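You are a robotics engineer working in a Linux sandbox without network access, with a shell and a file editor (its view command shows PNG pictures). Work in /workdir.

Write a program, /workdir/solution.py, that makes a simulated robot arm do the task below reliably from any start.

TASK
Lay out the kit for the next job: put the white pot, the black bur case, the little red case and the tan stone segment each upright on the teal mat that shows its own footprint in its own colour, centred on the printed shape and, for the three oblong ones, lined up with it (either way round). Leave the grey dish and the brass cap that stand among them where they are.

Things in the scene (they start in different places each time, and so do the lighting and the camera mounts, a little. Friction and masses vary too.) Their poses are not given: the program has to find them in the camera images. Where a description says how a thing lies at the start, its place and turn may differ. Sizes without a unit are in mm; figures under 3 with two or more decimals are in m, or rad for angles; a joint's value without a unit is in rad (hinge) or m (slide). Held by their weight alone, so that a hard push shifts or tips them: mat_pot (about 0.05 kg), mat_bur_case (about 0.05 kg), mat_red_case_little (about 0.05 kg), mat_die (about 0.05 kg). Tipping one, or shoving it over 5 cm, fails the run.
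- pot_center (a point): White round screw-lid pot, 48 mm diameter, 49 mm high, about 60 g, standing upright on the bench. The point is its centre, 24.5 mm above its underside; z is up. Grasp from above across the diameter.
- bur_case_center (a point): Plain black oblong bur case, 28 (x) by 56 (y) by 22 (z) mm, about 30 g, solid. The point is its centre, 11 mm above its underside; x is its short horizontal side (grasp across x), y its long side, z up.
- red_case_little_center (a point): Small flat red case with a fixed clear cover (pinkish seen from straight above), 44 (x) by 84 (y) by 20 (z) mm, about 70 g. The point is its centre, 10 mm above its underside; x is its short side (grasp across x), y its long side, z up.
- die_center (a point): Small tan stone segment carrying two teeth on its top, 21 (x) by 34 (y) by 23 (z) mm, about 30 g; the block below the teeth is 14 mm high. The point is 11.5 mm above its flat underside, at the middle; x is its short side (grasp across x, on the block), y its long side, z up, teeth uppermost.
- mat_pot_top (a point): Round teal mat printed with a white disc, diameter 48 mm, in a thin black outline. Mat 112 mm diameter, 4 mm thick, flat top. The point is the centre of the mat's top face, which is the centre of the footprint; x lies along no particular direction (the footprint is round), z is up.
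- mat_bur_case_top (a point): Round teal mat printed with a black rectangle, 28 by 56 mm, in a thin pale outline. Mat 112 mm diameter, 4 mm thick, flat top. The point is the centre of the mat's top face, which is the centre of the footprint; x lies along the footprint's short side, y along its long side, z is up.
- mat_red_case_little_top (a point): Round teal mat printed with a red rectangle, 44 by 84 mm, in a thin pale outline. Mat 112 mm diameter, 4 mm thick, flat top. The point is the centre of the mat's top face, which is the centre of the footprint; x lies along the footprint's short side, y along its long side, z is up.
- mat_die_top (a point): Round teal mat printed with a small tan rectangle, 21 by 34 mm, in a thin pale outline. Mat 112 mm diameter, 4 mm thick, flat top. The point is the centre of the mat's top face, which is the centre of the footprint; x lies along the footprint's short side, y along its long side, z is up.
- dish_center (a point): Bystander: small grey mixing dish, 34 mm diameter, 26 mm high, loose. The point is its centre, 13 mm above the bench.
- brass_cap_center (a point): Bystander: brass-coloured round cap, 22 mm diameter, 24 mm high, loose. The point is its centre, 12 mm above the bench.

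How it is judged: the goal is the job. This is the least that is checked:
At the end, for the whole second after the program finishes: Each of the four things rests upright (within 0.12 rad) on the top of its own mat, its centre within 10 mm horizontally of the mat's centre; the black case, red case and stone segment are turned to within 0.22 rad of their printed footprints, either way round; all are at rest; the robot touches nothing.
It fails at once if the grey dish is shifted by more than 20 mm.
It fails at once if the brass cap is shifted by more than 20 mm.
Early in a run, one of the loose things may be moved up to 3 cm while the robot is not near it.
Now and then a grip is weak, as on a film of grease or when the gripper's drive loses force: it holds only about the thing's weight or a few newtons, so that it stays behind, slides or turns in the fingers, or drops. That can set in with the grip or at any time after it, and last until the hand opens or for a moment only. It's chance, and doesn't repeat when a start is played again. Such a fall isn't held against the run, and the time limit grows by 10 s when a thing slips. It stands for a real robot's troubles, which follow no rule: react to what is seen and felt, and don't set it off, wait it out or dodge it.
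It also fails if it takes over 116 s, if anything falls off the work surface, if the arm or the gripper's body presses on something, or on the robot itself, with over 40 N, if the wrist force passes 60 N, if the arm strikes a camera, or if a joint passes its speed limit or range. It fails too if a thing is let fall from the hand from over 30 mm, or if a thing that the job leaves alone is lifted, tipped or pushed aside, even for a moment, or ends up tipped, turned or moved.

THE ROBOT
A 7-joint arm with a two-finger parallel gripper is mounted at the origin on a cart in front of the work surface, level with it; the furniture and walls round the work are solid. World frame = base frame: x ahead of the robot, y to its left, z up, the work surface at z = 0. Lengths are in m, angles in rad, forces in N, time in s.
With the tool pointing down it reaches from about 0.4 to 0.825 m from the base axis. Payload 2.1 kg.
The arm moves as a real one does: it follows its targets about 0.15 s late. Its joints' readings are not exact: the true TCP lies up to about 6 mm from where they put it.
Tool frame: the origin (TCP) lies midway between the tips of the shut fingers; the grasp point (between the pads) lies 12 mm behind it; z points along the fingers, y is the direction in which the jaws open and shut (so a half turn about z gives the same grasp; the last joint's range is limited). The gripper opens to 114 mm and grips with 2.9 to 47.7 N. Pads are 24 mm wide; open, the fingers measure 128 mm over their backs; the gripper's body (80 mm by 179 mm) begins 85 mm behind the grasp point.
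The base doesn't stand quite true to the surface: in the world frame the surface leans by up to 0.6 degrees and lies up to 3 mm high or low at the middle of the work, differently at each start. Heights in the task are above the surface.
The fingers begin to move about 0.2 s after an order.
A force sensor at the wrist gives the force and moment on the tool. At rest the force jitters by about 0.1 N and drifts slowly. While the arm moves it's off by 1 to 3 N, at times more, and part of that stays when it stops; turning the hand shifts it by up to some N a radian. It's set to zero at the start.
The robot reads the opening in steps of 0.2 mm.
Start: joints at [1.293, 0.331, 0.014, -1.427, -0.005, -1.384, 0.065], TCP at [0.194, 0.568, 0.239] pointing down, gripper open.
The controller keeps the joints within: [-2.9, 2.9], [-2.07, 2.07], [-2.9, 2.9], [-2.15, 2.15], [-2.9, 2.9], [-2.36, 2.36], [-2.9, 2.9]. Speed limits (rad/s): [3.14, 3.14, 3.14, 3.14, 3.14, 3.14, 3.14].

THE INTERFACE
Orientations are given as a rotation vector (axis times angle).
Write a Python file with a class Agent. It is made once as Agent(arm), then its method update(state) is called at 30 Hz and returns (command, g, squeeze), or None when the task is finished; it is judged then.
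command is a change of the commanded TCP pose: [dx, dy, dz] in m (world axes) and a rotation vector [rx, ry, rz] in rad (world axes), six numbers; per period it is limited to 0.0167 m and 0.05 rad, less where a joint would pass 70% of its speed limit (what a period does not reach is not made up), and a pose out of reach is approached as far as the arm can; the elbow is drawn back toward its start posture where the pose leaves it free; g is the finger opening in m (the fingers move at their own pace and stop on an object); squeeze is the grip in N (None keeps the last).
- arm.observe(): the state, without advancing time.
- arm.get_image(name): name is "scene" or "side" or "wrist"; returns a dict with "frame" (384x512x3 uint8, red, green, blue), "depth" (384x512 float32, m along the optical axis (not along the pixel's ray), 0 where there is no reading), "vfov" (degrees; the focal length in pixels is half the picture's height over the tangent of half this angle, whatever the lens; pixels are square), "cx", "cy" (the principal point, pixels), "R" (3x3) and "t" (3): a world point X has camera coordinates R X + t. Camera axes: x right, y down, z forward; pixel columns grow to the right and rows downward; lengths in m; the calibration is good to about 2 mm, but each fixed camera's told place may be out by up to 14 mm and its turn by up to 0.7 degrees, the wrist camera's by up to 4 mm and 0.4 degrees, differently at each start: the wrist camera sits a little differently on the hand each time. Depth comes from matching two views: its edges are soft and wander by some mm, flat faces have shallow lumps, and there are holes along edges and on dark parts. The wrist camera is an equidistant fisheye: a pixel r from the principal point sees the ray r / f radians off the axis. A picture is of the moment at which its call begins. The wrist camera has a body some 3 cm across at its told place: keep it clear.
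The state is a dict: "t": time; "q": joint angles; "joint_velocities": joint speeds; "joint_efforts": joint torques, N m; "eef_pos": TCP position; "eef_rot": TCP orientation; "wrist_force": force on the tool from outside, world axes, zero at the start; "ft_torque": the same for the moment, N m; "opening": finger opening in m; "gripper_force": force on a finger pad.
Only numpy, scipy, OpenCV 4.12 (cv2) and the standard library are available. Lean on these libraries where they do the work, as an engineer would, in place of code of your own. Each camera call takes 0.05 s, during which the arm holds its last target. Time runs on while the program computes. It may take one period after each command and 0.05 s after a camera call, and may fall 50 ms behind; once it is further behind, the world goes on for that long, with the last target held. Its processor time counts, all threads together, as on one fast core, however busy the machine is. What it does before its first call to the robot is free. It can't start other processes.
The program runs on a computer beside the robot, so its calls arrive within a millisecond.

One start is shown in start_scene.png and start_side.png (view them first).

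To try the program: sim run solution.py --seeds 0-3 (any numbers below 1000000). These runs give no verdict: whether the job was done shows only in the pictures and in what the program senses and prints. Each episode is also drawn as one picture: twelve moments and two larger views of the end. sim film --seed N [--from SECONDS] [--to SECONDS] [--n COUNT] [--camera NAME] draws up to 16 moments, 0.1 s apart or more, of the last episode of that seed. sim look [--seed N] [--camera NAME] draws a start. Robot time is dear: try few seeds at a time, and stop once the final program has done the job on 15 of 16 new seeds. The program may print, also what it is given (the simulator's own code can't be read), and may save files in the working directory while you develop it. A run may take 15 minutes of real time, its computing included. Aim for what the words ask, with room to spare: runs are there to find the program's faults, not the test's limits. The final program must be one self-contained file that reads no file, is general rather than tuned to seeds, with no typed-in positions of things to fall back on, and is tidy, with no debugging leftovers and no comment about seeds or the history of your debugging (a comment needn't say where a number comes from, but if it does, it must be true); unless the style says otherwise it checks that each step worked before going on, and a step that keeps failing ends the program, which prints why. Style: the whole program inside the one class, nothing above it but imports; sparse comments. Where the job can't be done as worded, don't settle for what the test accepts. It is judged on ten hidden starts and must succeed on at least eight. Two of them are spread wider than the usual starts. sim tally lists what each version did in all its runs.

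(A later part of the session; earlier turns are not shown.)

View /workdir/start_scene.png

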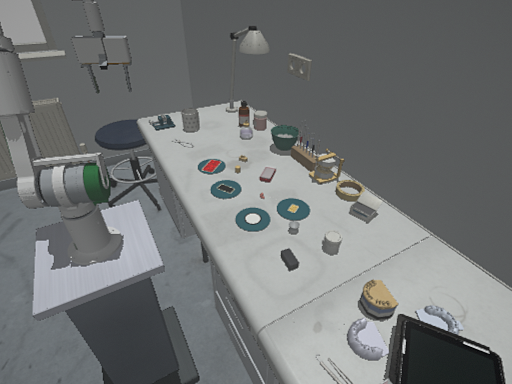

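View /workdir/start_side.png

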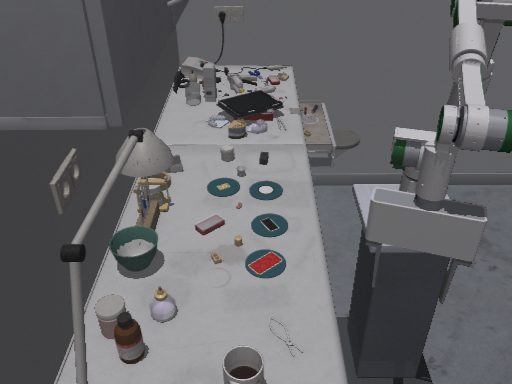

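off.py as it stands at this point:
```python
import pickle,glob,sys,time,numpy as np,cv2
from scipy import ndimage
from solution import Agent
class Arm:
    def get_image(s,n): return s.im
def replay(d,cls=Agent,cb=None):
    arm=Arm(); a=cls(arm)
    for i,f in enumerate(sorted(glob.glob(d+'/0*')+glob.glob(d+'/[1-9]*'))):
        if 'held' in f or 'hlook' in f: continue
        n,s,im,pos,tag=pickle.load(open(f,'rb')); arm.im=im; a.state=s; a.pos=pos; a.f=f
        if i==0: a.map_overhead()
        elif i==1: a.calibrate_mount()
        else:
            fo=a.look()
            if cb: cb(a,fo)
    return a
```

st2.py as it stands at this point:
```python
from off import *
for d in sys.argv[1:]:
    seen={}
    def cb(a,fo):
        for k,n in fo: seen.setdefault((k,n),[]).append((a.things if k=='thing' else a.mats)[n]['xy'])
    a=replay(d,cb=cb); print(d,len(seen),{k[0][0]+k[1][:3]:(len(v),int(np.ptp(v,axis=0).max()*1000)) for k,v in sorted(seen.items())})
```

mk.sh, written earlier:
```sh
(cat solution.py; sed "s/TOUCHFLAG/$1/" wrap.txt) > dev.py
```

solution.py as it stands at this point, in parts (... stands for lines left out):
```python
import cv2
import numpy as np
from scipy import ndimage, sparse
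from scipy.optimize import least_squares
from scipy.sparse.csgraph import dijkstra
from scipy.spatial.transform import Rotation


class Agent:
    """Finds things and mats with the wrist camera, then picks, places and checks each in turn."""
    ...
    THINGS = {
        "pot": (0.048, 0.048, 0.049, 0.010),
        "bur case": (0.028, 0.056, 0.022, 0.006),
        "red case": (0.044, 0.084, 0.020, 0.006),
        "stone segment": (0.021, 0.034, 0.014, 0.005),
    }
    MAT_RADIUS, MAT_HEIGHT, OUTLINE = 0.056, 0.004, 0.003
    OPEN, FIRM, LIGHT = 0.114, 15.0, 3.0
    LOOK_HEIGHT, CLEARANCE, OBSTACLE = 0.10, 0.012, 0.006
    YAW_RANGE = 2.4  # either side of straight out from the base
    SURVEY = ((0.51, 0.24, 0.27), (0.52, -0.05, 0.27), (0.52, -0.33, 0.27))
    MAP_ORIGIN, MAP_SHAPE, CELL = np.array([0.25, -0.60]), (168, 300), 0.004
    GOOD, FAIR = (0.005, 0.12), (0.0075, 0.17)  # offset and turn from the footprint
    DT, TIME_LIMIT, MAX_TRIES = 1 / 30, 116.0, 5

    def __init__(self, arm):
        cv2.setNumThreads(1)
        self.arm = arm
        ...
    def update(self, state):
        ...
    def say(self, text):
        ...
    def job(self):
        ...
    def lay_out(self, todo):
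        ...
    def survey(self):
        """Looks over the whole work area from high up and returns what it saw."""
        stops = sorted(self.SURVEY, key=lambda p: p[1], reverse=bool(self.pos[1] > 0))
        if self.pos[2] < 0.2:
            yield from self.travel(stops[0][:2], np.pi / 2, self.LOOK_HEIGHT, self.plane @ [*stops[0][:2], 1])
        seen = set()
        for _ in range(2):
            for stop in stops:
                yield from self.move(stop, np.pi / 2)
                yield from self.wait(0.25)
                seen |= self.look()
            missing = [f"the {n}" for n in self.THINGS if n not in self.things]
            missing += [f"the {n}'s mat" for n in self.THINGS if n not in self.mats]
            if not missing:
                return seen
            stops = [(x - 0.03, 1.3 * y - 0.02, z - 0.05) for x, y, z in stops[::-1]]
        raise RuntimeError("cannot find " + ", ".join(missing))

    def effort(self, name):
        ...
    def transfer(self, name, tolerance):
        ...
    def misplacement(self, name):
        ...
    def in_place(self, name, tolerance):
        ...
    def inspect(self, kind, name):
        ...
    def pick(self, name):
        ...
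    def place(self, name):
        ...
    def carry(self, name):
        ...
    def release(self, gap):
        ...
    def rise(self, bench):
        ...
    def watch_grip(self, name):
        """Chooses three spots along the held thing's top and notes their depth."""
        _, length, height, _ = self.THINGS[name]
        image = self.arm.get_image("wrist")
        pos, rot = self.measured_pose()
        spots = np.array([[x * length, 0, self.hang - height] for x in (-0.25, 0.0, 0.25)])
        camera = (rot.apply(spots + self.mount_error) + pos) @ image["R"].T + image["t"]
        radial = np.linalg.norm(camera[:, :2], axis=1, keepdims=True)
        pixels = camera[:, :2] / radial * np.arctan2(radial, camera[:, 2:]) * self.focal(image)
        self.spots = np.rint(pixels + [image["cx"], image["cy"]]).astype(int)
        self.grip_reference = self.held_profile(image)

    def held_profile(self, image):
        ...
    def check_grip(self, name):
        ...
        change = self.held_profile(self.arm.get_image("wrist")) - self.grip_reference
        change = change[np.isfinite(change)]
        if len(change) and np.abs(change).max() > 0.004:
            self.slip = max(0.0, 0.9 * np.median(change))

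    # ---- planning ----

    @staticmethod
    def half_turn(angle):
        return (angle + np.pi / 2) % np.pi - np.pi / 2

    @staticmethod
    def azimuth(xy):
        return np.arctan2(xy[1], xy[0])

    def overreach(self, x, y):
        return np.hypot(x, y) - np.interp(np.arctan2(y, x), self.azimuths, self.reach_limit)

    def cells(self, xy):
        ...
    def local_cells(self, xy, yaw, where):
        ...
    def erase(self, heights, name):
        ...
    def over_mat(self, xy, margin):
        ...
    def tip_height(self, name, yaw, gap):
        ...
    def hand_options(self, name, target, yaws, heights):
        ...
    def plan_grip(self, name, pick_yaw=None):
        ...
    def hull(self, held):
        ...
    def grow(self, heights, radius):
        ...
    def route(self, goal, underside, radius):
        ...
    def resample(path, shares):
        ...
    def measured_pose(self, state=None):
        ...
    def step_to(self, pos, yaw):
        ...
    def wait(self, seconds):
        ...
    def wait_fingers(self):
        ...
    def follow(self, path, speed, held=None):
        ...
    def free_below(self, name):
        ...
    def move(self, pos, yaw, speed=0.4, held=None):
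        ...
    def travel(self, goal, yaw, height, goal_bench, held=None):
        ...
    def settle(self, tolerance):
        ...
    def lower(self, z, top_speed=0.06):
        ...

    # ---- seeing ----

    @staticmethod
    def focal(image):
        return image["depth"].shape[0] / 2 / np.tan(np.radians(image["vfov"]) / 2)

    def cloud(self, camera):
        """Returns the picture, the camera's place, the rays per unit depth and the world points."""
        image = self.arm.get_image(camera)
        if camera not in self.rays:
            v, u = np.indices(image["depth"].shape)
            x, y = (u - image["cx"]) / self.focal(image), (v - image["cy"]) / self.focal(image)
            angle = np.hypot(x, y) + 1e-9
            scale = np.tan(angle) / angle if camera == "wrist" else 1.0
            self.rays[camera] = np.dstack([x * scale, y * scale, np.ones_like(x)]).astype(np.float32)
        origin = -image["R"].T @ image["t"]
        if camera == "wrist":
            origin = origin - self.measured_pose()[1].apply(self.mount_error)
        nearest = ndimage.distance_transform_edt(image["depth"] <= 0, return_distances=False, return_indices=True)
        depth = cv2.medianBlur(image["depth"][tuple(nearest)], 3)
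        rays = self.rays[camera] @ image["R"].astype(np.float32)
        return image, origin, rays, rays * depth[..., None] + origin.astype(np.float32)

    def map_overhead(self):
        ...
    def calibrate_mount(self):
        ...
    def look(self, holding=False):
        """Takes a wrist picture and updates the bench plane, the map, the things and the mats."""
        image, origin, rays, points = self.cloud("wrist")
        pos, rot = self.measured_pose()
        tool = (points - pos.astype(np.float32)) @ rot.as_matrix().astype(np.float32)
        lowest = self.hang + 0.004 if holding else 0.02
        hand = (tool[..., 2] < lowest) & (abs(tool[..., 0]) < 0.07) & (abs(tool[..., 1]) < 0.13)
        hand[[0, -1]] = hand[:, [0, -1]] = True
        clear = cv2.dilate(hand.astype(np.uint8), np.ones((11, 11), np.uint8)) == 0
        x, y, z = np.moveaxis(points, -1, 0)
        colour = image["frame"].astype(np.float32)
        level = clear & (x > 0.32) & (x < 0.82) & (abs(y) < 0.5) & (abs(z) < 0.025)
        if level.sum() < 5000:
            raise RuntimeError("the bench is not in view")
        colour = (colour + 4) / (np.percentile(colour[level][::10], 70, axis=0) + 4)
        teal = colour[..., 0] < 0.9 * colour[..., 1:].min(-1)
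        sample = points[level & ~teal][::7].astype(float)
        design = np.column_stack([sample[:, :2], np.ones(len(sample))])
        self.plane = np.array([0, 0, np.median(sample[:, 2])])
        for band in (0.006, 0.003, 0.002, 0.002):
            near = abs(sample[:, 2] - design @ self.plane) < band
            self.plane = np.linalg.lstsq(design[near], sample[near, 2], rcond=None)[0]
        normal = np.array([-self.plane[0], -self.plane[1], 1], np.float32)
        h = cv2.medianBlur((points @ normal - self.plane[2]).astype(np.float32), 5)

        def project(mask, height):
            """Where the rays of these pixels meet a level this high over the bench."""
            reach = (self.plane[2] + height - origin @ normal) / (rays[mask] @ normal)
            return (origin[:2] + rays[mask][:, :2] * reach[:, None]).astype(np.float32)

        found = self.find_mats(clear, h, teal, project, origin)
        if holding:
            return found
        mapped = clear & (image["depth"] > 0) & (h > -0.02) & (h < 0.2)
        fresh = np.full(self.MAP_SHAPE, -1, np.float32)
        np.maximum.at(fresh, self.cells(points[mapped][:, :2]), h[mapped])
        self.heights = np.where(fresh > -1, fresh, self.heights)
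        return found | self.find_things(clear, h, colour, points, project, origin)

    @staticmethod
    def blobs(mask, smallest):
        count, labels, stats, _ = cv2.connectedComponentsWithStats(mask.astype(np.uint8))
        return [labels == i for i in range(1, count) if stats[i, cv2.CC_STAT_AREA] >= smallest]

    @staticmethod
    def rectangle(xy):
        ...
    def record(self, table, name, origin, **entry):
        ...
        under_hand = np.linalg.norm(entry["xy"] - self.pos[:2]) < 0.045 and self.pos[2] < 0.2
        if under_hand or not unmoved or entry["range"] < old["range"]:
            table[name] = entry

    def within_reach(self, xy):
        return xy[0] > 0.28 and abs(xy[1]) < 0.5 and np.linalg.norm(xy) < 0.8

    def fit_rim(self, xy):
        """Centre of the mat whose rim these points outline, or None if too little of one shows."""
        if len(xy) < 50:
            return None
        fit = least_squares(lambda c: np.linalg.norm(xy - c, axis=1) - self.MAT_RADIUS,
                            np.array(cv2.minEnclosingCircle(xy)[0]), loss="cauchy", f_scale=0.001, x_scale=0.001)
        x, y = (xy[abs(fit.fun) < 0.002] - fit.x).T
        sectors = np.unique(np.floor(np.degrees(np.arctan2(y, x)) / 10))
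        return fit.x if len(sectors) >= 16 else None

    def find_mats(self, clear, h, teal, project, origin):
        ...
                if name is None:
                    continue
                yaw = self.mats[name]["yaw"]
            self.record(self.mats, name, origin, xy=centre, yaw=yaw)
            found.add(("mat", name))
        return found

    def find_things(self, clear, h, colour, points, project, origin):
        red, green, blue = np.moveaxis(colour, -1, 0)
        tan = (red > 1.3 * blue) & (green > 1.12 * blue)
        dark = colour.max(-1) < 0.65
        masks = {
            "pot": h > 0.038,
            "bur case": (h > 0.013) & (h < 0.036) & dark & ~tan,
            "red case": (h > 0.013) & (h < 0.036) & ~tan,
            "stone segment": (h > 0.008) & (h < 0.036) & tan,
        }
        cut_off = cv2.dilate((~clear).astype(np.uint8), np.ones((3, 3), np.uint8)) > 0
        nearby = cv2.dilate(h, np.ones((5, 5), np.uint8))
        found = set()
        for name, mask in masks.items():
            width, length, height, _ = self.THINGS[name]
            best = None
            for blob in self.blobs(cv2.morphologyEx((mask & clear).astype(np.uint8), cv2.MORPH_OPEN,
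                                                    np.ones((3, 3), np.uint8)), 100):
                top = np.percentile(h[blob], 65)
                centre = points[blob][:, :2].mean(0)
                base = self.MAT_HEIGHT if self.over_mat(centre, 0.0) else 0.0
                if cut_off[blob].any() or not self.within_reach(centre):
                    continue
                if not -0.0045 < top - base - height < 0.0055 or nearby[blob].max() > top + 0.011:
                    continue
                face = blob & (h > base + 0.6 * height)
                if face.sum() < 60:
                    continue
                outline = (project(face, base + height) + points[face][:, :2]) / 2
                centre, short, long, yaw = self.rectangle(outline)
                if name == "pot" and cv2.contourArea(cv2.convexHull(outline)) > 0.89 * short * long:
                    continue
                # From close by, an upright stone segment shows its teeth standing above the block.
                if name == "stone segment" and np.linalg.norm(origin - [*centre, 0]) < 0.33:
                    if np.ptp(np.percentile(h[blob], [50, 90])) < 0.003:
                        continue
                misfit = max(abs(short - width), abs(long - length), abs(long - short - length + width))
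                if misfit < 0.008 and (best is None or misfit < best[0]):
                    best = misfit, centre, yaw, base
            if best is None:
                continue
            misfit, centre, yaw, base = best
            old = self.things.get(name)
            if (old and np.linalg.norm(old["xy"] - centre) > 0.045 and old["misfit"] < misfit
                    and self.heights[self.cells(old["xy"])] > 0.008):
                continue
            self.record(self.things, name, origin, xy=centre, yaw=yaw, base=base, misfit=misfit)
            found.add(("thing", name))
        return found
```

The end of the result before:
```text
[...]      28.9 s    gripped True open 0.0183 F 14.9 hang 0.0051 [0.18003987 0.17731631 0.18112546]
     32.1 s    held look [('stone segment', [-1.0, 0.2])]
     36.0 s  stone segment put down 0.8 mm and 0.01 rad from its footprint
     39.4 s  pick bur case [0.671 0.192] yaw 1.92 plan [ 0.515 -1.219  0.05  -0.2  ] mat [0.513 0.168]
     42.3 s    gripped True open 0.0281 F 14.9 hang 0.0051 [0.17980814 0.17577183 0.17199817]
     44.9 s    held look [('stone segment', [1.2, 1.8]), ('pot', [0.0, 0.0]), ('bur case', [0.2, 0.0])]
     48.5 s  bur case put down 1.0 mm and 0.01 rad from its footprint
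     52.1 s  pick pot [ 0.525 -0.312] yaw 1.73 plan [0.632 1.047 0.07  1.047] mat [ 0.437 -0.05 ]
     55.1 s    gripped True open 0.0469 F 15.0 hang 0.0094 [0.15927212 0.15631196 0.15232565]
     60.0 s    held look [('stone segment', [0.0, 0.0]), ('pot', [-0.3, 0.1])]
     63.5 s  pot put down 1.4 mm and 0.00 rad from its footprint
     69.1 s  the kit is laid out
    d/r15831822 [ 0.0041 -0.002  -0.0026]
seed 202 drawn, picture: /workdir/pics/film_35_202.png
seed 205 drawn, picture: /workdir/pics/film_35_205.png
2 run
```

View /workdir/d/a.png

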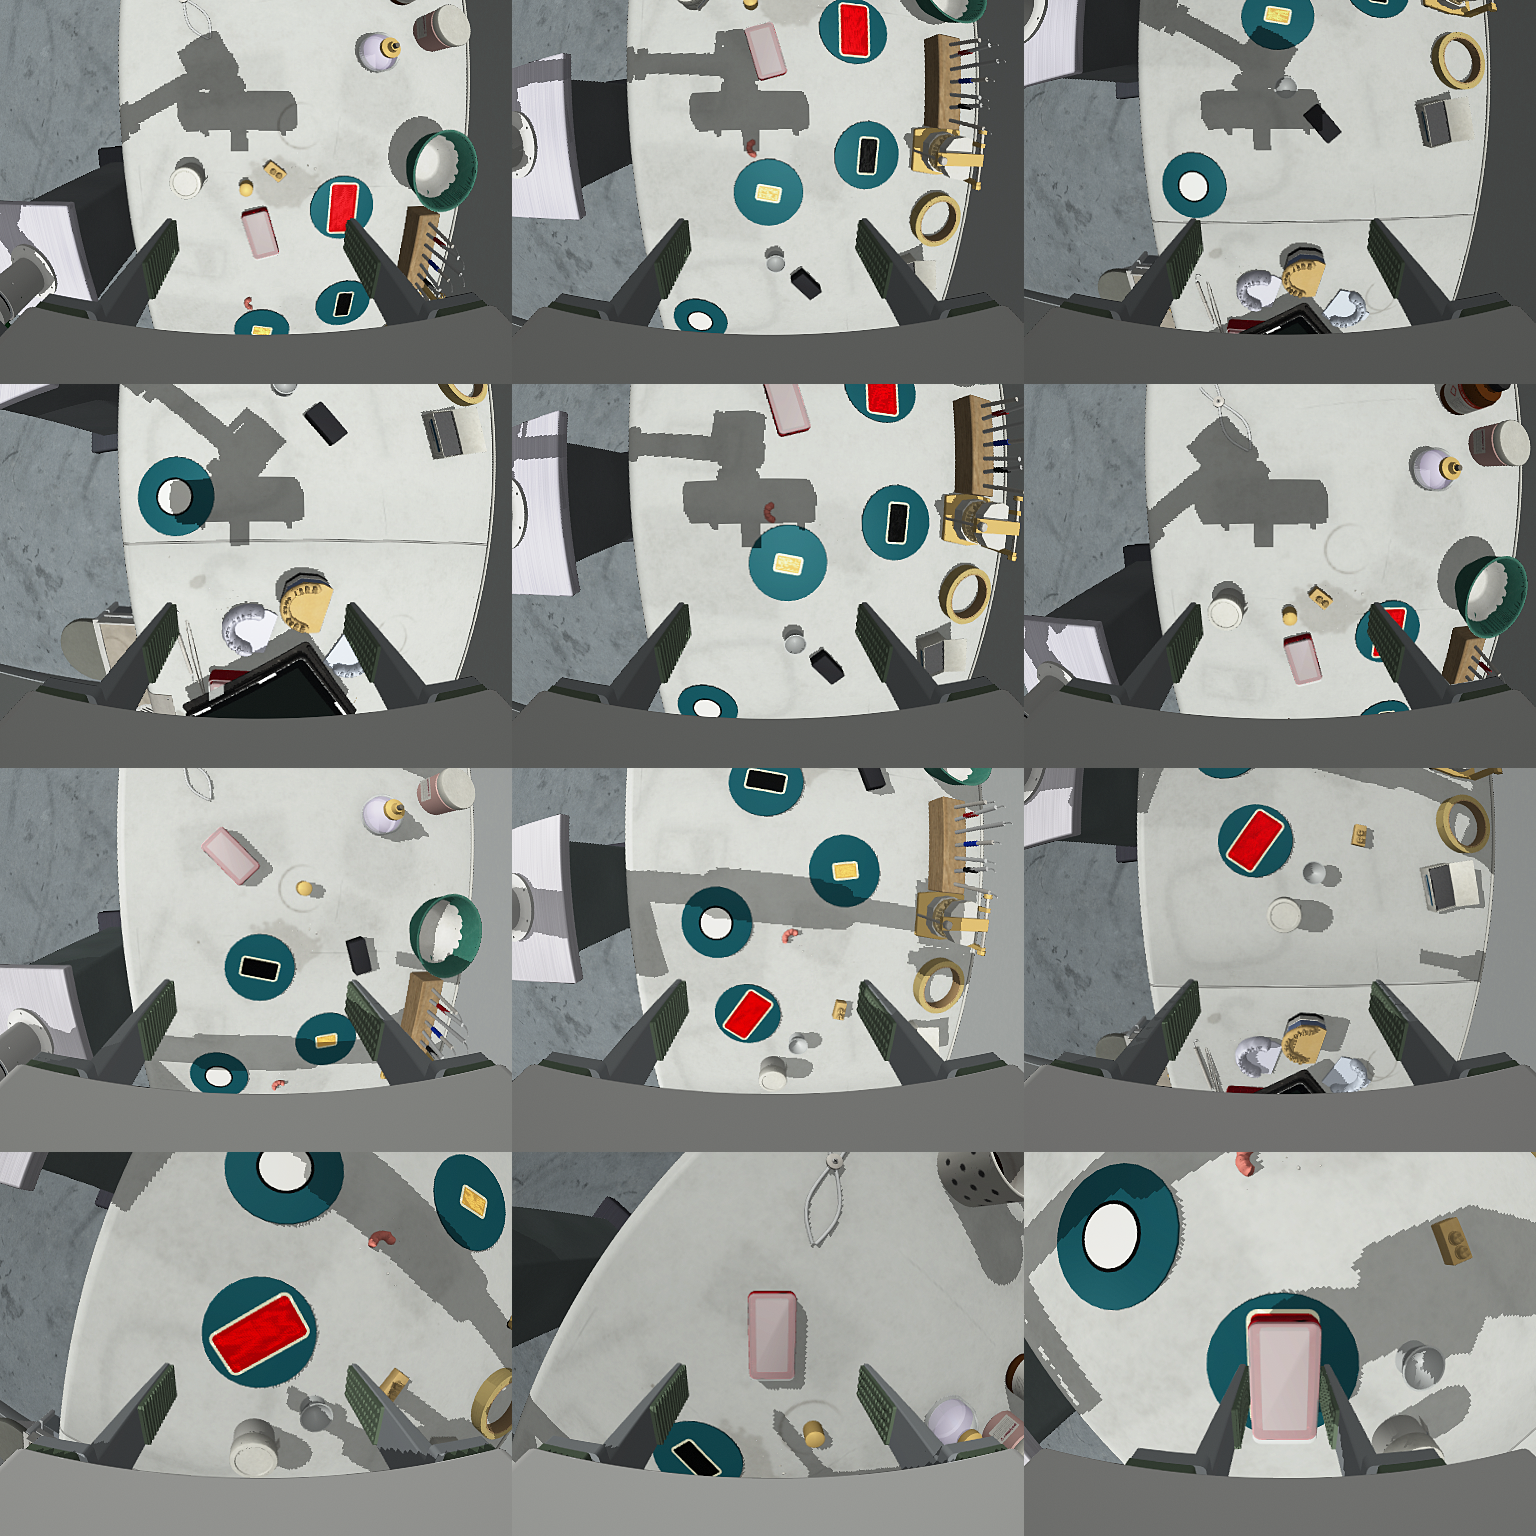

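```bash
cd /workdir; sed 's/^\( *\)if misfit < 0.008 and (best.*/\1print("M",name[:3],round(misfit*1000,1),round((short-width)*1000),round((long-length)*1000),round((top-base-height)*1000,1),round(float(np.linalg.norm(origin-[*centre,0])),2),round(np.degrees(np.arctan(np.linalg.norm(origin[:2]-centre)\/origin[2]))),centre.round(2))\n&/' solution.py > /tmp/solution.py; (cd /tmp; python3 -c "
from off import *
for d in glob.glob('/workdir/d/r1*'): replay(d)" > m.txt; python3 - <<'E'
import numpy as np
R=[l.replace('[',' ').replace(']',' ').split()[1:] for l in open('m.txt') if l[0]=='M']
for n in ('pot','bur','red','sto'):
    A=np.array([r[1:] for r in R if r[0]==n],float); print(n,len(A))
    for lo,hi in((0,20),(20,30),(30,40),(40,90)):
        B=A[(A[:,5]>=lo)&(A[:,5]<hi)&(A[:,0]<12)]
        if len(B): print('  ',lo,len(B),'misfit',np.percentile(B[:,0],[50,90,100]).round(1),'dshort',B[:,1].min(),B[:,1].max(),'dlong',B[:,2].min(),B[:,2].max(),'dh',B[:,3].min(),B[:,3].max())
    print(A[(A[:,0]>6.5)&(A[:,0]<14)].tolist())
E
)
```

```text
pot 80
   0 50 misfit [2.6 5.  5.9] dshort -6.0 1.0 dlong -4.0 4.0 dh -1.3 -0.7
   20 15 misfit [4.2 6.3 8.1] dshort -4.0 2.0 dlong 0.0 7.0 dh -1.4 -0.7
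   30 12 misfit [ 7.6 11.  11.4] dshort -4.0 0.0 dlong 3.0 10.0 dh -1.4 -0.8
   40 3 misfit [ 9.9 10.9 11.1] dshort -2.0 1.0 dlong 5.0 11.0 dh -1.2 -1.0
[[7.5, -4.0, 3.0, -1.2, 0.52, 31.0, 0.53, 0.06], [9.9, -2.0, 7.0, -1.1, 0.37, 40.0, 0.53, 0.05], [11.1, 1.0, 11.0, -1.2, 0.37, 41.0, 0.57, -0.23], [8.1, -2.0, 6.0, -1.2, 0.51, 29.0, 0.51, -0.21], [8.1, -4.0, 4.0, -0.9, 0.53, 32.0, 0.43, 0.05], [6.9, 0.0, 7.0, -0.8, 0.53, 32.0, 0.61, 0.06], [11.4, -1.0, 10.0, -0.8, 0.57, 38.0, 0.45, -0.31], [7.7, -2.0, 6.0, -1.2, 0.36, 39.0, 0.6, -0.3], [7.6, -2.0, 6.0, -1.1, 0.32, 31.0, 0.6, -0.3], [11.2, -3.0, 8.0, -1.2, 0.33, 32.0, 0.6, -0.3], [9.7, -2.0, 7.0, -1.2, 0.52, 30.0, 0.61, 0.09]]
bur 130
   0 54 misfit [2.3 3.7 5.2] dshort -1.0 4.0 dlong -1.0 4.0 dh -0.2 0.3
   20 12 misfit [3.7 4.6 4.9] dshort 0.0 3.0 dlong -1.0 5.0 dh -0.2 0.4
   30 21 misfit [5.3 6.3 8.6] dshort 1.0 6.0 dlong 0.0 9.0 dh -0.8 0.4
   40 7 misfit [6.7 8.3 9.1] dshort 1.0 8.0 dlong 1.0 9.0 dh -0.4 0.2
[[6.7, 7.0, 2.0, -0.4, 0.58, 40.0, 0.54, -0.05], [7.7, 1.0, 8.0, -0.1, 0.4, 47.0, 0.42, 0.26], [8.6, 1.0, 9.0, 0.4, 0.35, 38.0, 0.62, -0.13], [7.3, 1.0, 7.0, 0.2, 0.35, 37.0, 0.61, -0.13], [9.1, 1.0, 9.0, 0.2, 0.36, 40.0, 0.62, -0.13], [7.6, 8.0, 1.0, -0.1, 0.37, 41.0, 0.46, -0.32]]
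red 278
   0 50 misfit [2.2 3.  4. ] dshort -1.0 3.0 dlong -2.0 4.0 dh 0.2 0.7
   20 9 misfit [2.9 3.9 4.7] dshort -1.0 5.0 dlong -1.0 3.0 dh 0.3 0.4
   30 16 misfit [4.2 5.8 6.1] dshort -1.0 6.0 dlong 0.0 5.0 dh 0.2 0.5
   40 11 misfit [5.5 6.  7.1] dshort 0.0 7.0 dlong 1.0 6.0 dh 0.1 0.5
[[7.1, 7.0, 4.0, 0.4, 0.39, 46.0, 0.45, -0.32]]
sto 92
   0 46 misfit [3.2 4.2 5.1] dshort -4.0 -1.0 dlong -5.0 0.0 dh 0.0 3.0
   20 16 misfit [2.4 3.5 4.1] dshort -3.0 0.0 dlong -4.0 1.0 dh 0.2 1.3
   30 22 misfit [3.1 4.8 5.2] dshort -4.0 2.0 dlong -5.0 2.0 dh 0.1 2.0
   40 8 misfit [4.  5.3 5.8] dshort -3.0 3.0 dlong -4.0 2.0 dh -0.0 1.0
[]
```

```bash
cd /workdir; python3 - <<'E'
s=open('solution.py').read()
def rep(a,b):
    global s
    assert s.count(a)==1,(s.count(a),a); s=s.replace(a,b)
def block(a,b,new):
    global s
    i=s.index(a); j=s.index(b); s=s[:i]+new+s[j:]
rep("""    SURVEY = ((0.51, 0.24, 0.27), (0.52, -0.05, 0.27), (0.52, -0.33, 0.27))
""","""    SWEEPS = (np.linspace((0.50, 0.25, 0.27), (0.52, -0.33, 0.27), 4),
              np.linspace((0.47, 0.31, 0.24), (0.49, -0.42, 0.24), 5))
""")
block("        stops = sorted(self.SURVEY","                yield from self.move(stop, np.pi / 2)",'''        seen = set()
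        for sweep in self.SWEEPS:
            stops = sweep if self.pos[1] > 0 else sweep[::-1]
            if self.pos[2] < 0.2:
                yield from self.travel(stops[0, :2], np.pi / 2, self.LOOK_HEIGHT, self.plane @ [*stops[0, :2], 1])
            for stop in stops:
''')
rep("            stops = [(x - 0.03, 1.3 * y - 0.02, z - 0.05) for x, y, z in stops[::-1]]\n","")
rep("""                if misfit < 0.008 and (best""","""                slant = np.linalg.norm(origin[:2] - centre) / origin[2]
                if misfit < 0.008 + 0.4 * slant * (height - 0.014) and (best""")
open('solution.py','w').write(s)
E
python3 st2.py d/r1[4-9]* | cut -c1-170; sim run solution.py --seeds 202,205 | grep -v -e printed -e drawn;  sim run solution.py --seeds 300-307 | grep -v -e printed
```

```text
d/r14613498 8 {'mbur': (10, 2), 'mpot': (11, 3), 'mred': (10, 1), 'msto': (11, 1), 'tbur': (6, 365), 'tpot': (4, 3), 'tred': (6, 480), 'tsto': (9, 279)}
d/r14613851 8 {'mbur': (10, 1), 'mpot': (12, 2), 'mred': (6, 2), 'msto': (9, 1), 'tbur': (7, 182), 'tpot': (9, 98), 'tred': (6, 344), 'tsto': (9, 99)}
d/r14613888 8 {'mbur': (9, 0), 'mpot': (12, 1), 'mred': (11, 3), 'msto': (10, 6), 'tbur': (5, 128), 'tpot': (7, 410), 'tred': (10, 206), 'tsto': (5, 114)}
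d/r14613946 8 {'mbur': (10, 1), 'mpot': (10, 19), 'mred': (9, 1), 'msto': (10, 2), 'tbur': (5, 1), 'tpot': (7, 179), 'tred': (3, 569), 'tsto': (6, 182)}
d/r14741075 8 {'mbur': (12, 3), 'mpot': (7, 2), 'mred': (10, 2), 'msto': (7, 23), 'tbur': (9, 164), 'tpot': (4, 550), 'tred': (6, 406), 'tsto': (8, 172)}
d/r14744781 8 {'mbur': (11, 1), 'mpot': (10, 0), 'mred': (8, 1), 'msto': (7, 13), 'tbur': (6, 165), 'tpot': (5, 201), 'tred': (5, 142), 'tsto': (5, 1)}
d/r14999487 8 {'mbur': (14, 1), 'mpot': (12, 1), 'mred': (12, 1), 'msto': (8, 2), 'tbur': (9, 165), 'tpot': (7, 201), 'tred': (6, 141), 'tsto': (7, 661)}
d/r14999820 8 {'mbur': (10, 1), 'mpot': (7, 0), 'mred': (12, 2), 'msto': (7, 1), 'tbur': (9, 473), 'tpot': (6, 238), 'tred': (8, 262), 'tsto': (9, 512)}
d/r14999822 8 {'mbur': (8, 1), 'mpot': (13, 1), 'mred': (9, 2), 'msto': (16, 1), 'tbur': (3, 653), 'tpot': (9, 282), 'tred': (10, 269), 'tsto': (8, 247)}
d/r15000033 8 {'mbur': (13, 2), 'mpot': (17, 3), 'mred': (15, 3), 'msto': (14, 4), 'tbur': (13, 218), 'tpot': (11, 387), 'tred': (9, 404), 'tsto': (10, 185)}
d/r15831818 7 {'mbur': (3, 2), 'mpot': (3, 0), 'msto': (3, 0), 'tbur': (4, 1), 'tpot': (2, 0), 'tred': (3, 0), 'tsto': (2, 0)}
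d/r15831822 8 {'mbur': (8, 1), 'mpot': (12, 1), 'mred': (8, 1), 'msto': (12, 2), 'tbur': (6, 159), 'tpot': (3, 262), 'tred': (5, 548), 'tsto': (11, 226)}
seed 202: ran (81.74 s, 0.11 s of it while the program computed)
  peaks (forces smoothed over 0.04 s; joint_speed as a share of its limit): {'wrist_N': 4.84, 'joint_speed': 0.54}
     26.1 s  pot put down 0.6 mm and 0.00 rad from its footprint
     40.0 s  stone segment put down 0.8 mm and 0.03 rad from its footprint
     51.3 s  red case put down 1.0 mm and 0.01 rad from its footprint
     57.6 s  the bur case slipped in the fingers
     71.3 s  bur case put down 1.1 mm and 0.02 rad from its footprint
     80.4 s  the kit is laid out
seed 205: ran (70.83 s, 0.17 s of it while the program computed)
  peaks (forces smoothed over 0.04 s; joint_speed as a share of its limit): {'wrist_N': 4.23, 'joint_speed': 0.54}
     23.5 s  red case put down 0.7 mm and 0.02 rad from its footprint
     36.2 s  stone segment put down 0.7 mm and 0.00 rad from its footprint
     48.5 s  bur case put down 1.0 mm and 0.01 rad from its footprint
     63.1 s  pot put down 2.5 mm and 0.00 rad from its footprint
     69.5 s  the kit is laid out
2 run
seed 300: ran (68.34 s, 0.23 s of it while the program computed)
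  peaks (forces smoothed over 0.04 s; joint_speed as a share of its limit): {'wrist_N': 3.17, 'joint_speed': 0.62}
     22.0 s  bur case put down 1.0 mm and 0.00 rad from its footprint
     36.2 s  stone segment put down 0.4 mm and 0.00 rad from its footprint
     48.5 s  pot put down 0.7 mm and 0.00 rad from its footprint
     60.3 s  red case put down 0.6 mm and 0.02 rad from its footprint
     67.0 s  the kit is laid out
seed 301: ran (13.58 s)
  peaks (forces smoothed over 0.04 s; joint_speed as a share of its limit): {'wrist_N': 1.52, 'joint_speed': 0.33}
    Stopped at 12.2 s: cannot find the red case's mat
seed 302: ran (64.95 s, 0.22 s of it while the program computed)
  peaks (forces smoothed over 0.04 s; joint_speed as a share of its limit): {'wrist_N': 3.73, 'joint_speed': 0.5}
     21.8 s  stone segment put down 0.8 mm and 0.01 rad from its footprint
     33.7 s  bur case put down 0.7 mm and 0.00 rad from its footprint
     45.8 s  pot put down 2.3 mm and 0.00 rad from its footprint
     57.4 s  red case put down 0.7 mm and 0.01 rad from its footprint
     63.6 s  the kit is laid out
seed 303: ran (67.83 s, 0.16 s of it while the program computed)
  peaks (forces smoothed over 0.04 s; joint_speed as a share of its limit): {'wrist_N': 5.19, 'joint_speed': 0.47}
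     21.6 s  red case put down 1.0 mm and 0.02 rad from its footprint
     35.4 s  bur case put down 1.9 mm and 0.00 rad from its footprint
     48.0 s  stone segment put down 0.6 mm and 0.00 rad from its footprint
     60.2 s  pot put down 1.2 mm and 0.00 rad from its footprint
     66.5 s  the kit is laid out
seed 304: ran (80.02 s, 0.05 s of it while the program computed)
  peaks (forces smoothed over 0.04 s; joint_speed as a share of its limit): {'wrist_N': 2.0, 'joint_speed': 0.53}
     21.2 s  pot put down 1.6 mm and 0.00 rad from its footprint
     39.5 s  red case put down 0.9 mm and 0.03 rad from its footprint
     57.7 s  bur case put down 2.6 mm and 0.00 rad from its footprint
     71.1 s  stone segment put down 0.9 mm and 0.01 rad from its footprint
     78.7 s  the kit is laid out
seed 305: ran (82.94 s, 0.16 s of it while the program computed)
  peaks (forces smoothed over 0.04 s; joint_speed as a share of its limit): {'wrist_N': 4.65, 'joint_speed': 0.44}
     20.7 s  pot put down 1.7 mm and 0.00 rad from its footprint
     29.9 s  the red case was lost from the fingers
     41.3 s  red case put down 0.8 mm and 0.00 rad from its footprint
     59.6 s  bur case put down 1.5 mm and 0.01 rad from its footprint
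     75.3 s  stone segment put down 2.6 mm and 0.01 rad from its footprint
     81.6 s  the kit is laid out
seed 306: ran (70.94 s, 0.16 s of it while the program computed)
  peaks (forces smoothed over 0.04 s; joint_speed as a share of its limit): {'wrist_N': 2.88, 'joint_speed': 0.5}
     20.0 s  pot put down 1.3 mm and 0.00 rad from its footprint
     36.0 s  bur case put down 0.4 mm and 0.02 rad from its footprint
     49.3 s  stone segment put down 1.2 mm and 0.00 rad from its footprint
     63.3 s  red case put down 0.5 mm and 0.02 rad from its footprint
     69.6 s  the kit is laid out
seed 307: ran (77.02 s, 0.15 s of it while the program computed)
  peaks (forces smoothed over 0.04 s; joint_speed as a share of its limit): {'wrist_N': 5.43, 'joint_speed': 0.5}
     24.1 s  red case put down 0.6 mm and 0.00 rad from its footprint
     37.6 s  stone segment put down 0.7 mm and 0.00 rad from its footprint
     53.0 s  pot put down 2.3 mm and 0.00 rad from its footprint
     68.3 s  bur case put down 1.2 mm and 0.01 rad from its footprint
     75.7 s  the kit is laid out
seed 300 drawn, picture: /workdir/pics/film_45_300.png
seed 301 drawn, picture: /workdir/pics/film_45_301.png
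seed 302 drawn, picture: /workdir/pics/film_45_302.png
seed 303 drawn, picture: /workdir/pics/film_45_303.png
seed 304 drawn, picture: /workdir/pics/film_45_304.png
seed 305 drawn, picture: /workdir/pics/film_45_305.png
seed 306 drawn, picture: /workdir/pics/film_45_306.png
seed 307 drawn, picture: /workdir/pics/film_45_307.png
8 run
```

```bash
cd /workdir; sh mk.sh False; sim run dev.py --seeds 301 | tee o.txt; D=$(grep -o 'd/r[0-9]*' o.txt | head -1); cat > v14.py <<'E'
from off import *
T=[]
class D(Agent):
    def find_mats(s,clear,h,teal,project,origin):
        m=clear & teal & (h > -0.003) & (h < 0.009); I=s.arm.im['frame'][...,::-1].copy(); I[m]=(0,255,0); I[teal&clear&~m]=(255,0,255); T.append(I)
        for b in s.blobs(m,600):
            f=ndimage.binary_fill_holes(b); H=s.blobs(f&~b,100)
            if H:
                hole=max(H,key=np.sum); c,a,l,y=s.rectangle(project(hole,.004)); print(s.f[-12:],c.round(3),round(a*1000),round(l*1000),np.percentile(h[hole],95).round(4))
        r=super().find_mats(clear,h,teal,project,origin); print('   ',r); return r
for d in sys.argv[1:]:
    try: replay(d,D)
    except Exception as e: print(e)
cv2.imwrite('d/a.png',np.vstack([np.hstack(T[i:i+3]) for i in (0,3,6,9)]))
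E
python3 v14.py $D d/r15831818
```

View /workdir/d/a.png

```text
seed 301: ran (14.24 s, 0.66 s of it while the program computed)
  peaks (forces smoothed over 0.04 s; joint_speed as a share of its limit): {'wrist_N': 1.52, 'joint_speed': 0.33}
  printed:
    d/r16444471
    Stopped at 12.8 s: cannot find the red case's mat
    d/r16444471 [-0.0009 -0.0006  0.    ]
seed 301 drawn, picture: /workdir/pics/film_46_301.png
1 run
003_look.pkl [0.523 0.197] 34 63 0.0051
003_look.pkl [ 0.537 -0.038] 48 53 0.0055
    {('mat', 'pot'), ('mat', 'bur case')}
004_look.pkl [0.523 0.198] 35 63 0.0049
004_look.pkl [ 0.525 -0.028] 52 53 0.0051
    {('mat', 'pot'), ('mat', 'bur case')}
005_look.pkl [ 0.525 -0.026] 51 52 0.0049
005_look.pkl [ 0.656 -0.142] 28 41 0.0047
    {('mat', 'stone segment'), ('mat', 'pot')}
006_look.pkl [ 0.656 -0.141] 28 40 0.005
    {('mat', 'stone segment')}
    set()
008_look.pkl [ 0.656 -0.142] 27 41 0.0045
    {('mat', 'stone segment'), ('mat', 'pot')}
009_look.pkl [ 0.525 -0.028] 51 51 0.0048
    {('mat', 'stone segment'), ('mat', 'pot')}
010_look.pkl [0.523 0.197] 35 63 0.0048
010_look.pkl [ 0.525 -0.028] 51 54 0.0051
010_look.pkl [ 0.657 -0.144] 28 40 0.0052
    {('mat', 'pot'), ('mat', 'bur case')}
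011_look.pkl [0.523 0.197] 35 63 0.0049
    {('mat', 'bur case')}
003_look.pkl [ 0.679 -0.043] 35 63 0.0049
    {('mat', 'bur case')}
004_look.pkl [ 0.678 -0.042] 35 62 0.005
004_look.pkl [ 0.518 -0.104] 27 41 0.0047
    {('mat', 'stone segment'), ('mat', 'bur case')}
005_look.pkl [ 0.378 -0.372] 51 51 0.0049
    {('mat', 'stone segment'), ('mat', 'pot')}
006_look.pkl [ 0.378 -0.372] 51 51 0.0051
    {('mat', 'pot')}
007_look.pkl [ 0.678 -0.042] 35 62 0.0047
007_look.pkl [ 0.518 -0.104] 27 41 0.0049
    {('mat', 'stone segment'), ('mat', 'pot'), ('mat', 'bur case')}
    set()
```

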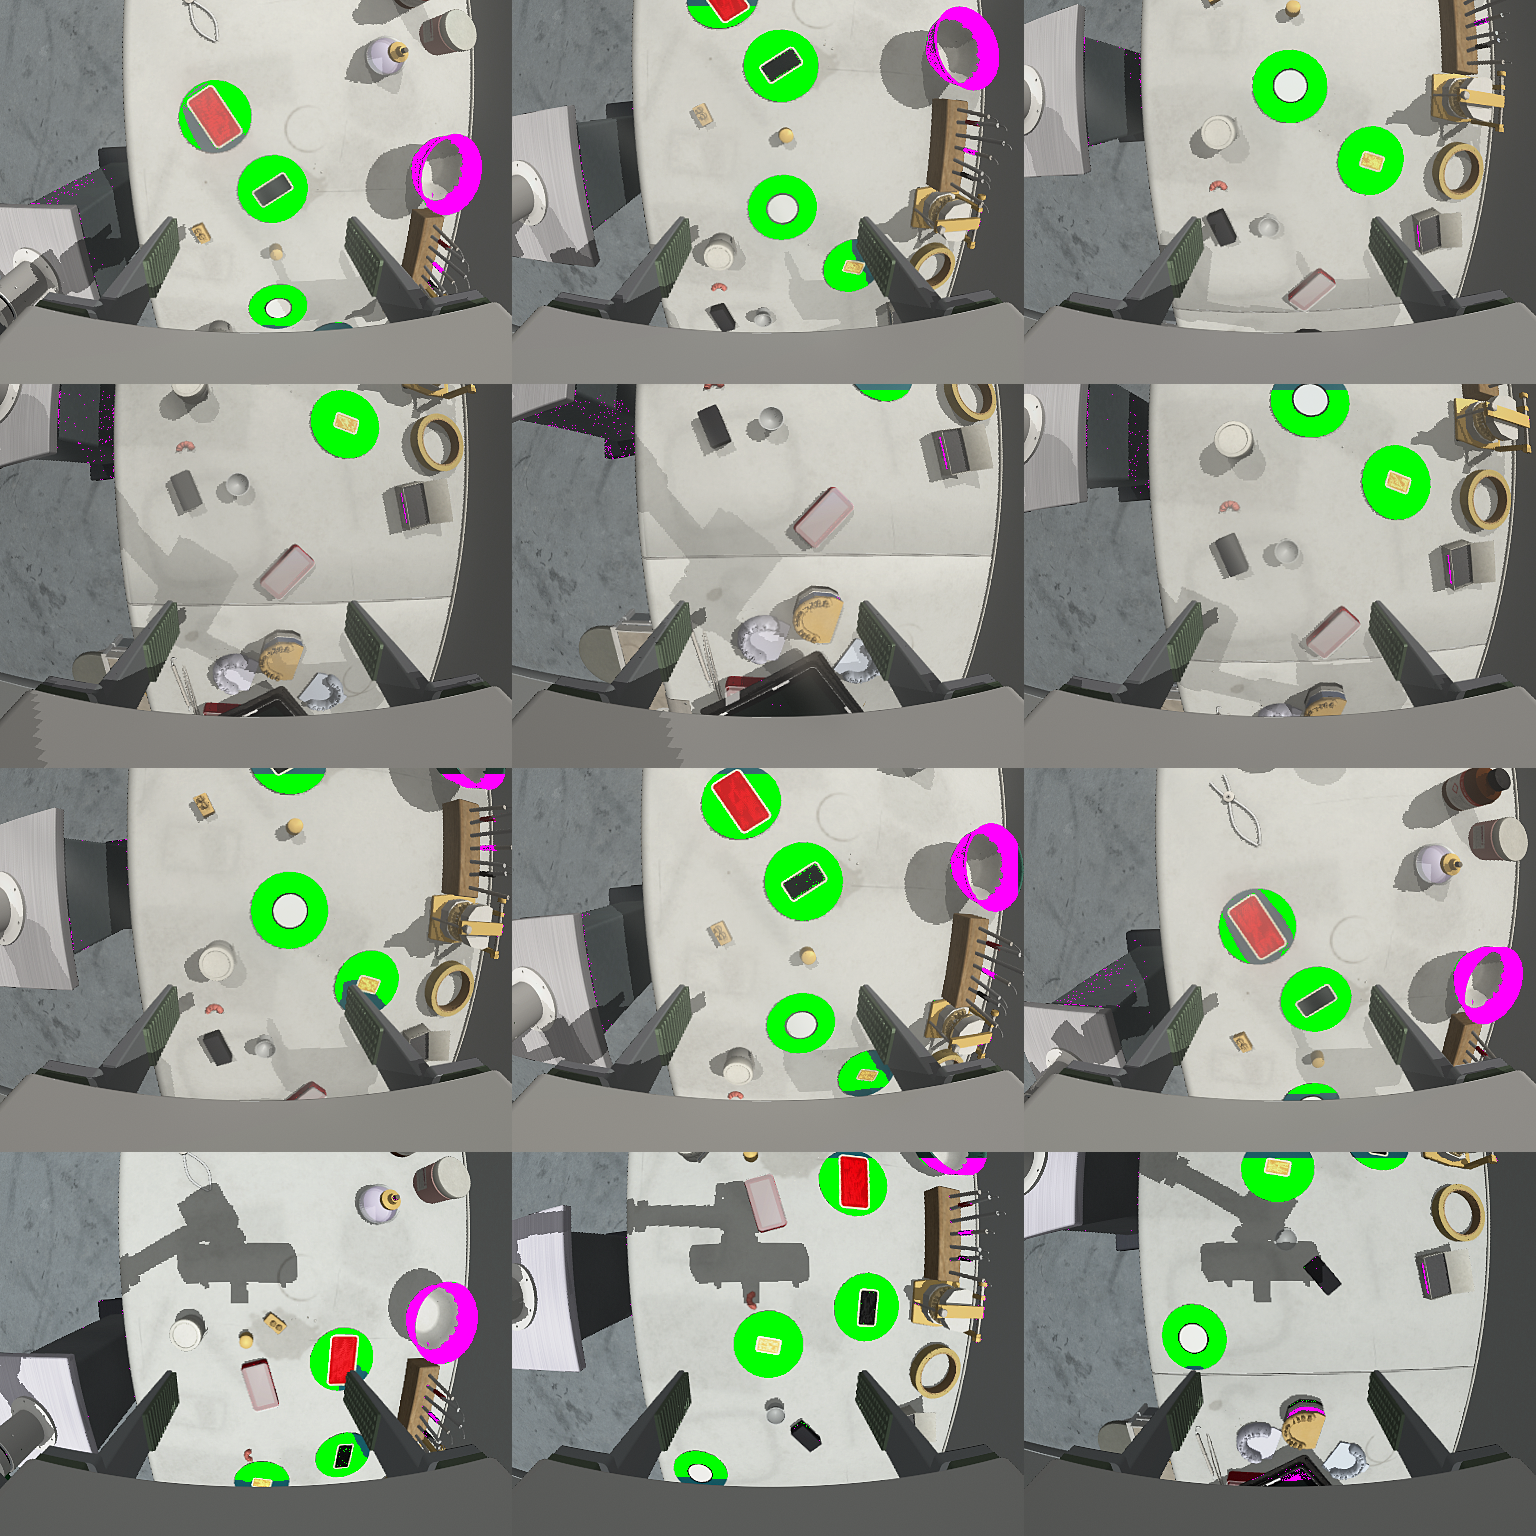

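```bash
cd /workdir; cp solution.py old.py; python3 - <<'E'
s=open('solution.py').read()
def rep(a,b):
    global s
    assert s.count(a)==1,(s.count(a),a); s=s.replace(a,b)
def block(a,b,new):
    global s
    i=s.index(a); j=s.index(b); s=s[:i]+new+s[j:]
rep("import least_squares","import least_squares, minimize")
block("        camera = (rot.apply(spots","        self.grip_reference = self.held_profile(image)",'''        rays = rot.apply(spots + self.mount_error) + pos + image["R"].T @ image["t"]
        self.spots = np.rint(self.pixels(image, rays)).astype(int)
''')
rep("    def cloud(self, camera):",'''    def pixels(self, image, rays):
        """Where rays from the wrist camera, in world axes, fall in its picture."""
        x, y, z = np.moveaxis(rays @ image["R"].T, -1, 0)
        radial = np.hypot(x, y) + 1e-9
        scale = np.arctan2(radial, z) * self.focal(image) / radial
        return np.stack([x * scale + image["cx"], y * scale + image["cy"]], -1)

    def cloud(self, camera):''')
rep("""        found = self.find_mats(clear, h, teal, project, origin)
""","""        found = self.find_mats(image, clear, h, project, origin)
""")
block("    def fit_rim(","    def find_things(",'''    def find_rims(self, clear, h, project):
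        """Centres of the mats, from the step at their rims; glare can wash out their colour."""
        square = np.ones((3, 3), np.uint8)
        raised = h > self.MAT_HEIGHT / 2
        step = clear & raised & (cv2.erode(raised.astype(np.uint8), square) == 0)
        xy = project(step & (cv2.dilate(h, np.ones((9, 9), np.uint8)) < 0.008), self.MAT_HEIGHT)
        votes = np.zeros(self.MAP_SHAPE, np.float32)
        votes[self.cells(xy)] = 1
        ring = abs(np.hypot(*np.mgrid[-16:17, -16:17]) * self.CELL - self.MAT_RADIUS) < 0.7 * self.CELL
        votes = cv2.filter2D(votes, -1, ring / ring.sum(), borderType=cv2.BORDER_CONSTANT)
        peaks = np.argwhere((votes > 0.25) & (votes == cv2.dilate(votes, np.ones((21, 21), np.uint8))))
        for guess in (peaks + 0.5) * self.CELL + self.MAP_ORIGIN:
            near = xy[abs(np.linalg.norm(xy - guess, axis=1) - self.MAT_RADIUS) < 0.008]
            fit = least_squares(lambda c: np.linalg.norm(near - c, axis=1) - self.MAT_RADIUS,
                                guess, loss="cauchy", f_scale=0.002, x_scale=0.001)
            x, y = (near[abs(fit.fun) < 0.003] - fit.x).T
            sectors = np.unique(np.floor(np.degrees(np.arctan2(y, x)) / 10))
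            if len(sectors) >= 17 and self.within_reach(fit.x):
                yield fit.x

    def footprint_edge(self, name):
        """Points round the outer edge of a print's bright part, and the outward normals there."""
        width, length = self.THINGS[name][:2]
        if name == "pot":
            angles = np.linspace(0, 2 * np.pi, 48, endpoint=False)
            normals = np.exp(1j * angles)
            return normals * width / 2, normals
        along = np.linspace(-0.45, 0.45, 16)
        side = along * length + 1j * (width / 2 + self.OUTLINE)
        end = length / 2 + self.OUTLINE + 1j * along[::2] * width + 0.03j * width
        normals = np.repeat([1j, 1], [len(side), len(end)])
        return np.r_[side, end, -side, -end], np.r_[normals, -normals]

    def read_print(self, brightness):
        """Name and yaw of the footprint in a 1 mm per pixel picture centred on a mat, or None."""
        middle = len(brightness) // 2

        def contrast(name, shift, yaw, inner, outer):
            edge, normals = self.footprint_edge(name)
            spots = [1000 * (shift + (edge + d * normals) * np.exp(1j * yaw)) for d in (-inner, outer)]
            inside, outside = (ndimage.map_coordinates(brightness, [s.real + middle, s.imag + middle], order=1)
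                               for s in spots)
            return np.nan_to_num(inside - outside)

        yaws = np.linspace(0, np.pi, 60, endpoint=False)
        scores = {n: np.clip(contrast(n, 0, yaws[:, None], 0.0017, 0.003) / 0.2, -1, 1).mean(1) for n in self.THINGS}
        name = max(scores, key=lambda n: scores[n].max())
        if scores[name].max() < 0.7:
            return None
        start = np.array([0, 0, yaws[ndimage.uniform_filter1d(scores[name], 5, mode="wrap").argmax()]])
        fit = minimize(lambda p: -contrast(name, p[0] + 1j * p[1], p[2], 0.001, 0.001).mean(), start,
                       method="Nelder-Mead",
                       options=dict(initial_simplex=start + np.eye(4, 3) * [0.001, 0.001, 0.05], maxfev=70))
        return name, fit.x[2]

    def find_mats(self, image, clear, h, project, origin):
        found = set()
        brightness = np.log(image["frame"][..., 0].astype(np.float32) + 20)
        brightness[~clear | (h > 0.008)] = np.nan
        for centre in self.find_rims(clear, h, project):
            x, y = centre[:, None, None] + np.mgrid[-56:57, -56:57] * 0.001
            z = self.plane[0] * x + self.plane[1] * y + self.plane[2] + self.MAT_HEIGHT
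            where = self.pixels(image, np.dstack([x, y, z]) - origin).astype(np.float32)
            patch = cv2.remap(brightness, where, None, cv2.INTER_LINEAR, borderValue=np.nan)
            reading = self.read_print(patch) if np.isfinite(patch[46:67, 46:67]).all() else None
            known = [(n, m["yaw"]) for n, m in self.mats.items() if np.linalg.norm(m["xy"] - centre) < 0.045]
            if reading or known:
                name, yaw = reading or known[0]
                self.record(self.mats, name, origin, xy=centre, yaw=yaw)
                found.add(("mat", name))
        return found

''')
block("        masks = {","        cut_off =",'''        low = (h > 0.013) & (h < 0.036)
        # Colour separates things that touch; height alone still works under glare.
        masks = {
            "pot": [h > 0.038],
            "bur case": [low, low & dark & ~tan],
            "red case": [low, low & ~tan],
            "stone segment": [(h > 0.008) & (h < 0.036), (h > 0.008) & (h < 0.036) & tan],
        }
''')
rep("for name, mask in masks.items():","for name, choices in masks.items():")
rep("""            for blob in self.blobs(cv2.morphologyEx((mask & clear).astype(np.uint8), cv2.MORPH_OPEN,
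                                                    np.ones((3, 3), np.uint8)), 100):
""","""            for blob in (b for mask in choices for b in self.blobs(mask & clear)):
""")
block("    def blobs(","    @staticmethod\n    def rectangle",'''    def blobs(mask):
        """The row and column indices of each sizeable patch in the mask."""
        mask = cv2.morphologyEx(mask.astype(np.uint8), cv2.MORPH_OPEN, np.ones((3, 3), np.uint8))
        patches = ndimage.value_indices(cv2.connectedComponents(mask)[1], ignore_value=0).values()
        return [p for p in patches if len(p[0]) >= 100]

''')
rep("""                face = blob & (h > base + 0.6 * height)
                if face.sum() < 60:
""","""                face = tuple(i[h[blob] > base + 0.6 * height] for i in blob)
                if len(face[0]) < 60:
""")
rep("def project(mask, height):","def project(chosen, height):"); rep("(rays[mask] @","(rays[chosen] @"); rep("rays[mask][:, :2]","rays[chosen][:, :2]")
open('solution.py','w').write(s)
E
cat > cmp.py <<'E'
from off import *
import old
res=[];miss=[];T=[];extra=[];th=[]
for d in sorted(glob.glob('d/r1*')):
    arm=Arm(); A=[Agent(arm),old.Agent(arm)]; cur=[{},{}]
    for k,a in enumerate(A):
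        def rec(table,name,origin,a=a,k=k,**e): cur[k][(table is a.mats,name)]=e; type(a).record(a,table,name,origin,**e)
        a.record=rec
    for i,f in enumerate(sorted(glob.glob(d+'/[0-9]*'))):
        if 'held' in f: continue
        n,s,im,pos,tag=pickle.load(open(f,'rb')); arm.im=im; cur[0].clear(); cur[1].clear()
        for k,a in enumerate(A):
            a.state=s;a.pos=pos;a.hang=.008
            if i==0: a.map_overhead()
            elif i==1: a.calibrate_mount()
            else:
                a.things={}; t=time.process_time(); a.look('hlook' in f)
                if k==0: T.append(time.process_time()-t)
        for key in set(cur[0])|set(cur[1]):
            if key not in cur[0]: miss.append((f[2:],key,round(np.linalg.norm(cur[1][key]['xy']-pos[:2]),2))); continue
            if key not in cur[1]:
                extra.append((f[2:],key,cur[0][key]['xy'].round(3).tolist(), A[1].mats[key[1]]['xy'].round(3).tolist() if key[0] and key[1] in A[1].mats else None)); continue
            e=np.linalg.norm(cur[0][key]['xy']-cur[1][key]['xy'])*1000; y=0 if key[1]=='pot' else abs(Agent.half_turn(cur[0][key]['yaw']-cur[1][key]['yaw']))
            (res if key[0] else th).append((e,y,np.linalg.norm(cur[1][key]['xy']-pos[:2])<.03 and pos[2]<.2))
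            if e>4 or y>.1: print('DIFF',f,key,e,y)
for r in (np.array(res),np.array(th)):
  for c in (1,0): print(c,(r[:,2]==c).sum(),np.percentile(r[r[:,2]==c,:2],[50,90,100],axis=0).round(3).T.tolist())
print('time',np.percentile(T,[50,100])); print('miss',len(miss),[m for m in miss if m[2]<.1 or not m[1][0]]); print('extra',len(extra))
for e in extra:
    if e[3] is None or np.linalg.norm(np.subtract(e[2],e[3]))>.004: print(e)
E
OMP_NUM_THREADS=1 python3 cmp.py
```

```text
DIFF d/r14999822/003_look.pkl (False, 'stone segment') 0.48916586564050446 0.20815477636233015
DIFF d/r14999822/095_look.pkl (False, 'stone segment') 1.0711753844351048 0.12041383000252392
1 139 [[0.278, 0.516, 1.034], [0.002, 0.008, 0.029]]
0 403 [[0.505, 1.213, 2.15], [0.002, 0.012, 0.035]]
1 107 [[0.0, 0.502, 1.306], [0.0, 0.018, 0.082]]
0 262 [[0.0, 0.176, 1.194], [0.0, 0.0, 0.208]]
time [0.05772249 0.08342661]
miss 18 []
extra 20
('r14613498/004_look.pkl', (True, 'red case'), [0.498, -0.36], None)
('r14613498/007_look.pkl', (True, 'bur case'), [0.54, -0.047], [0.537, -0.05])
('r15831818/004_look.pkl', (True, 'red case'), [0.651, 0.162], None)
('r15831818/007_look.pkl', (True, 'red case'), [0.652, 0.161], None)
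('r15831818/008_look.pkl', (True, 'red case'), [0.655, 0.158], None)
('r15831822/003_look.pkl', (True, 'pot'), [0.438, -0.051], None)
('r16444471/003_look.pkl', (True, 'red case'), [0.434, 0.313], None)
('r16444471/004_look.pkl', (False, 'stone segment'), [0.405, 0.125], None)
('r16444471/010_look.pkl', (True, 'red case'), [0.434, 0.314], None)
('r16444471/010_look.pkl', (False, 'stone segment'), [0.406, 0.125], None)
('r16444471/011_look.pkl', (True, 'red case'), [0.435, 0.313], None)
```

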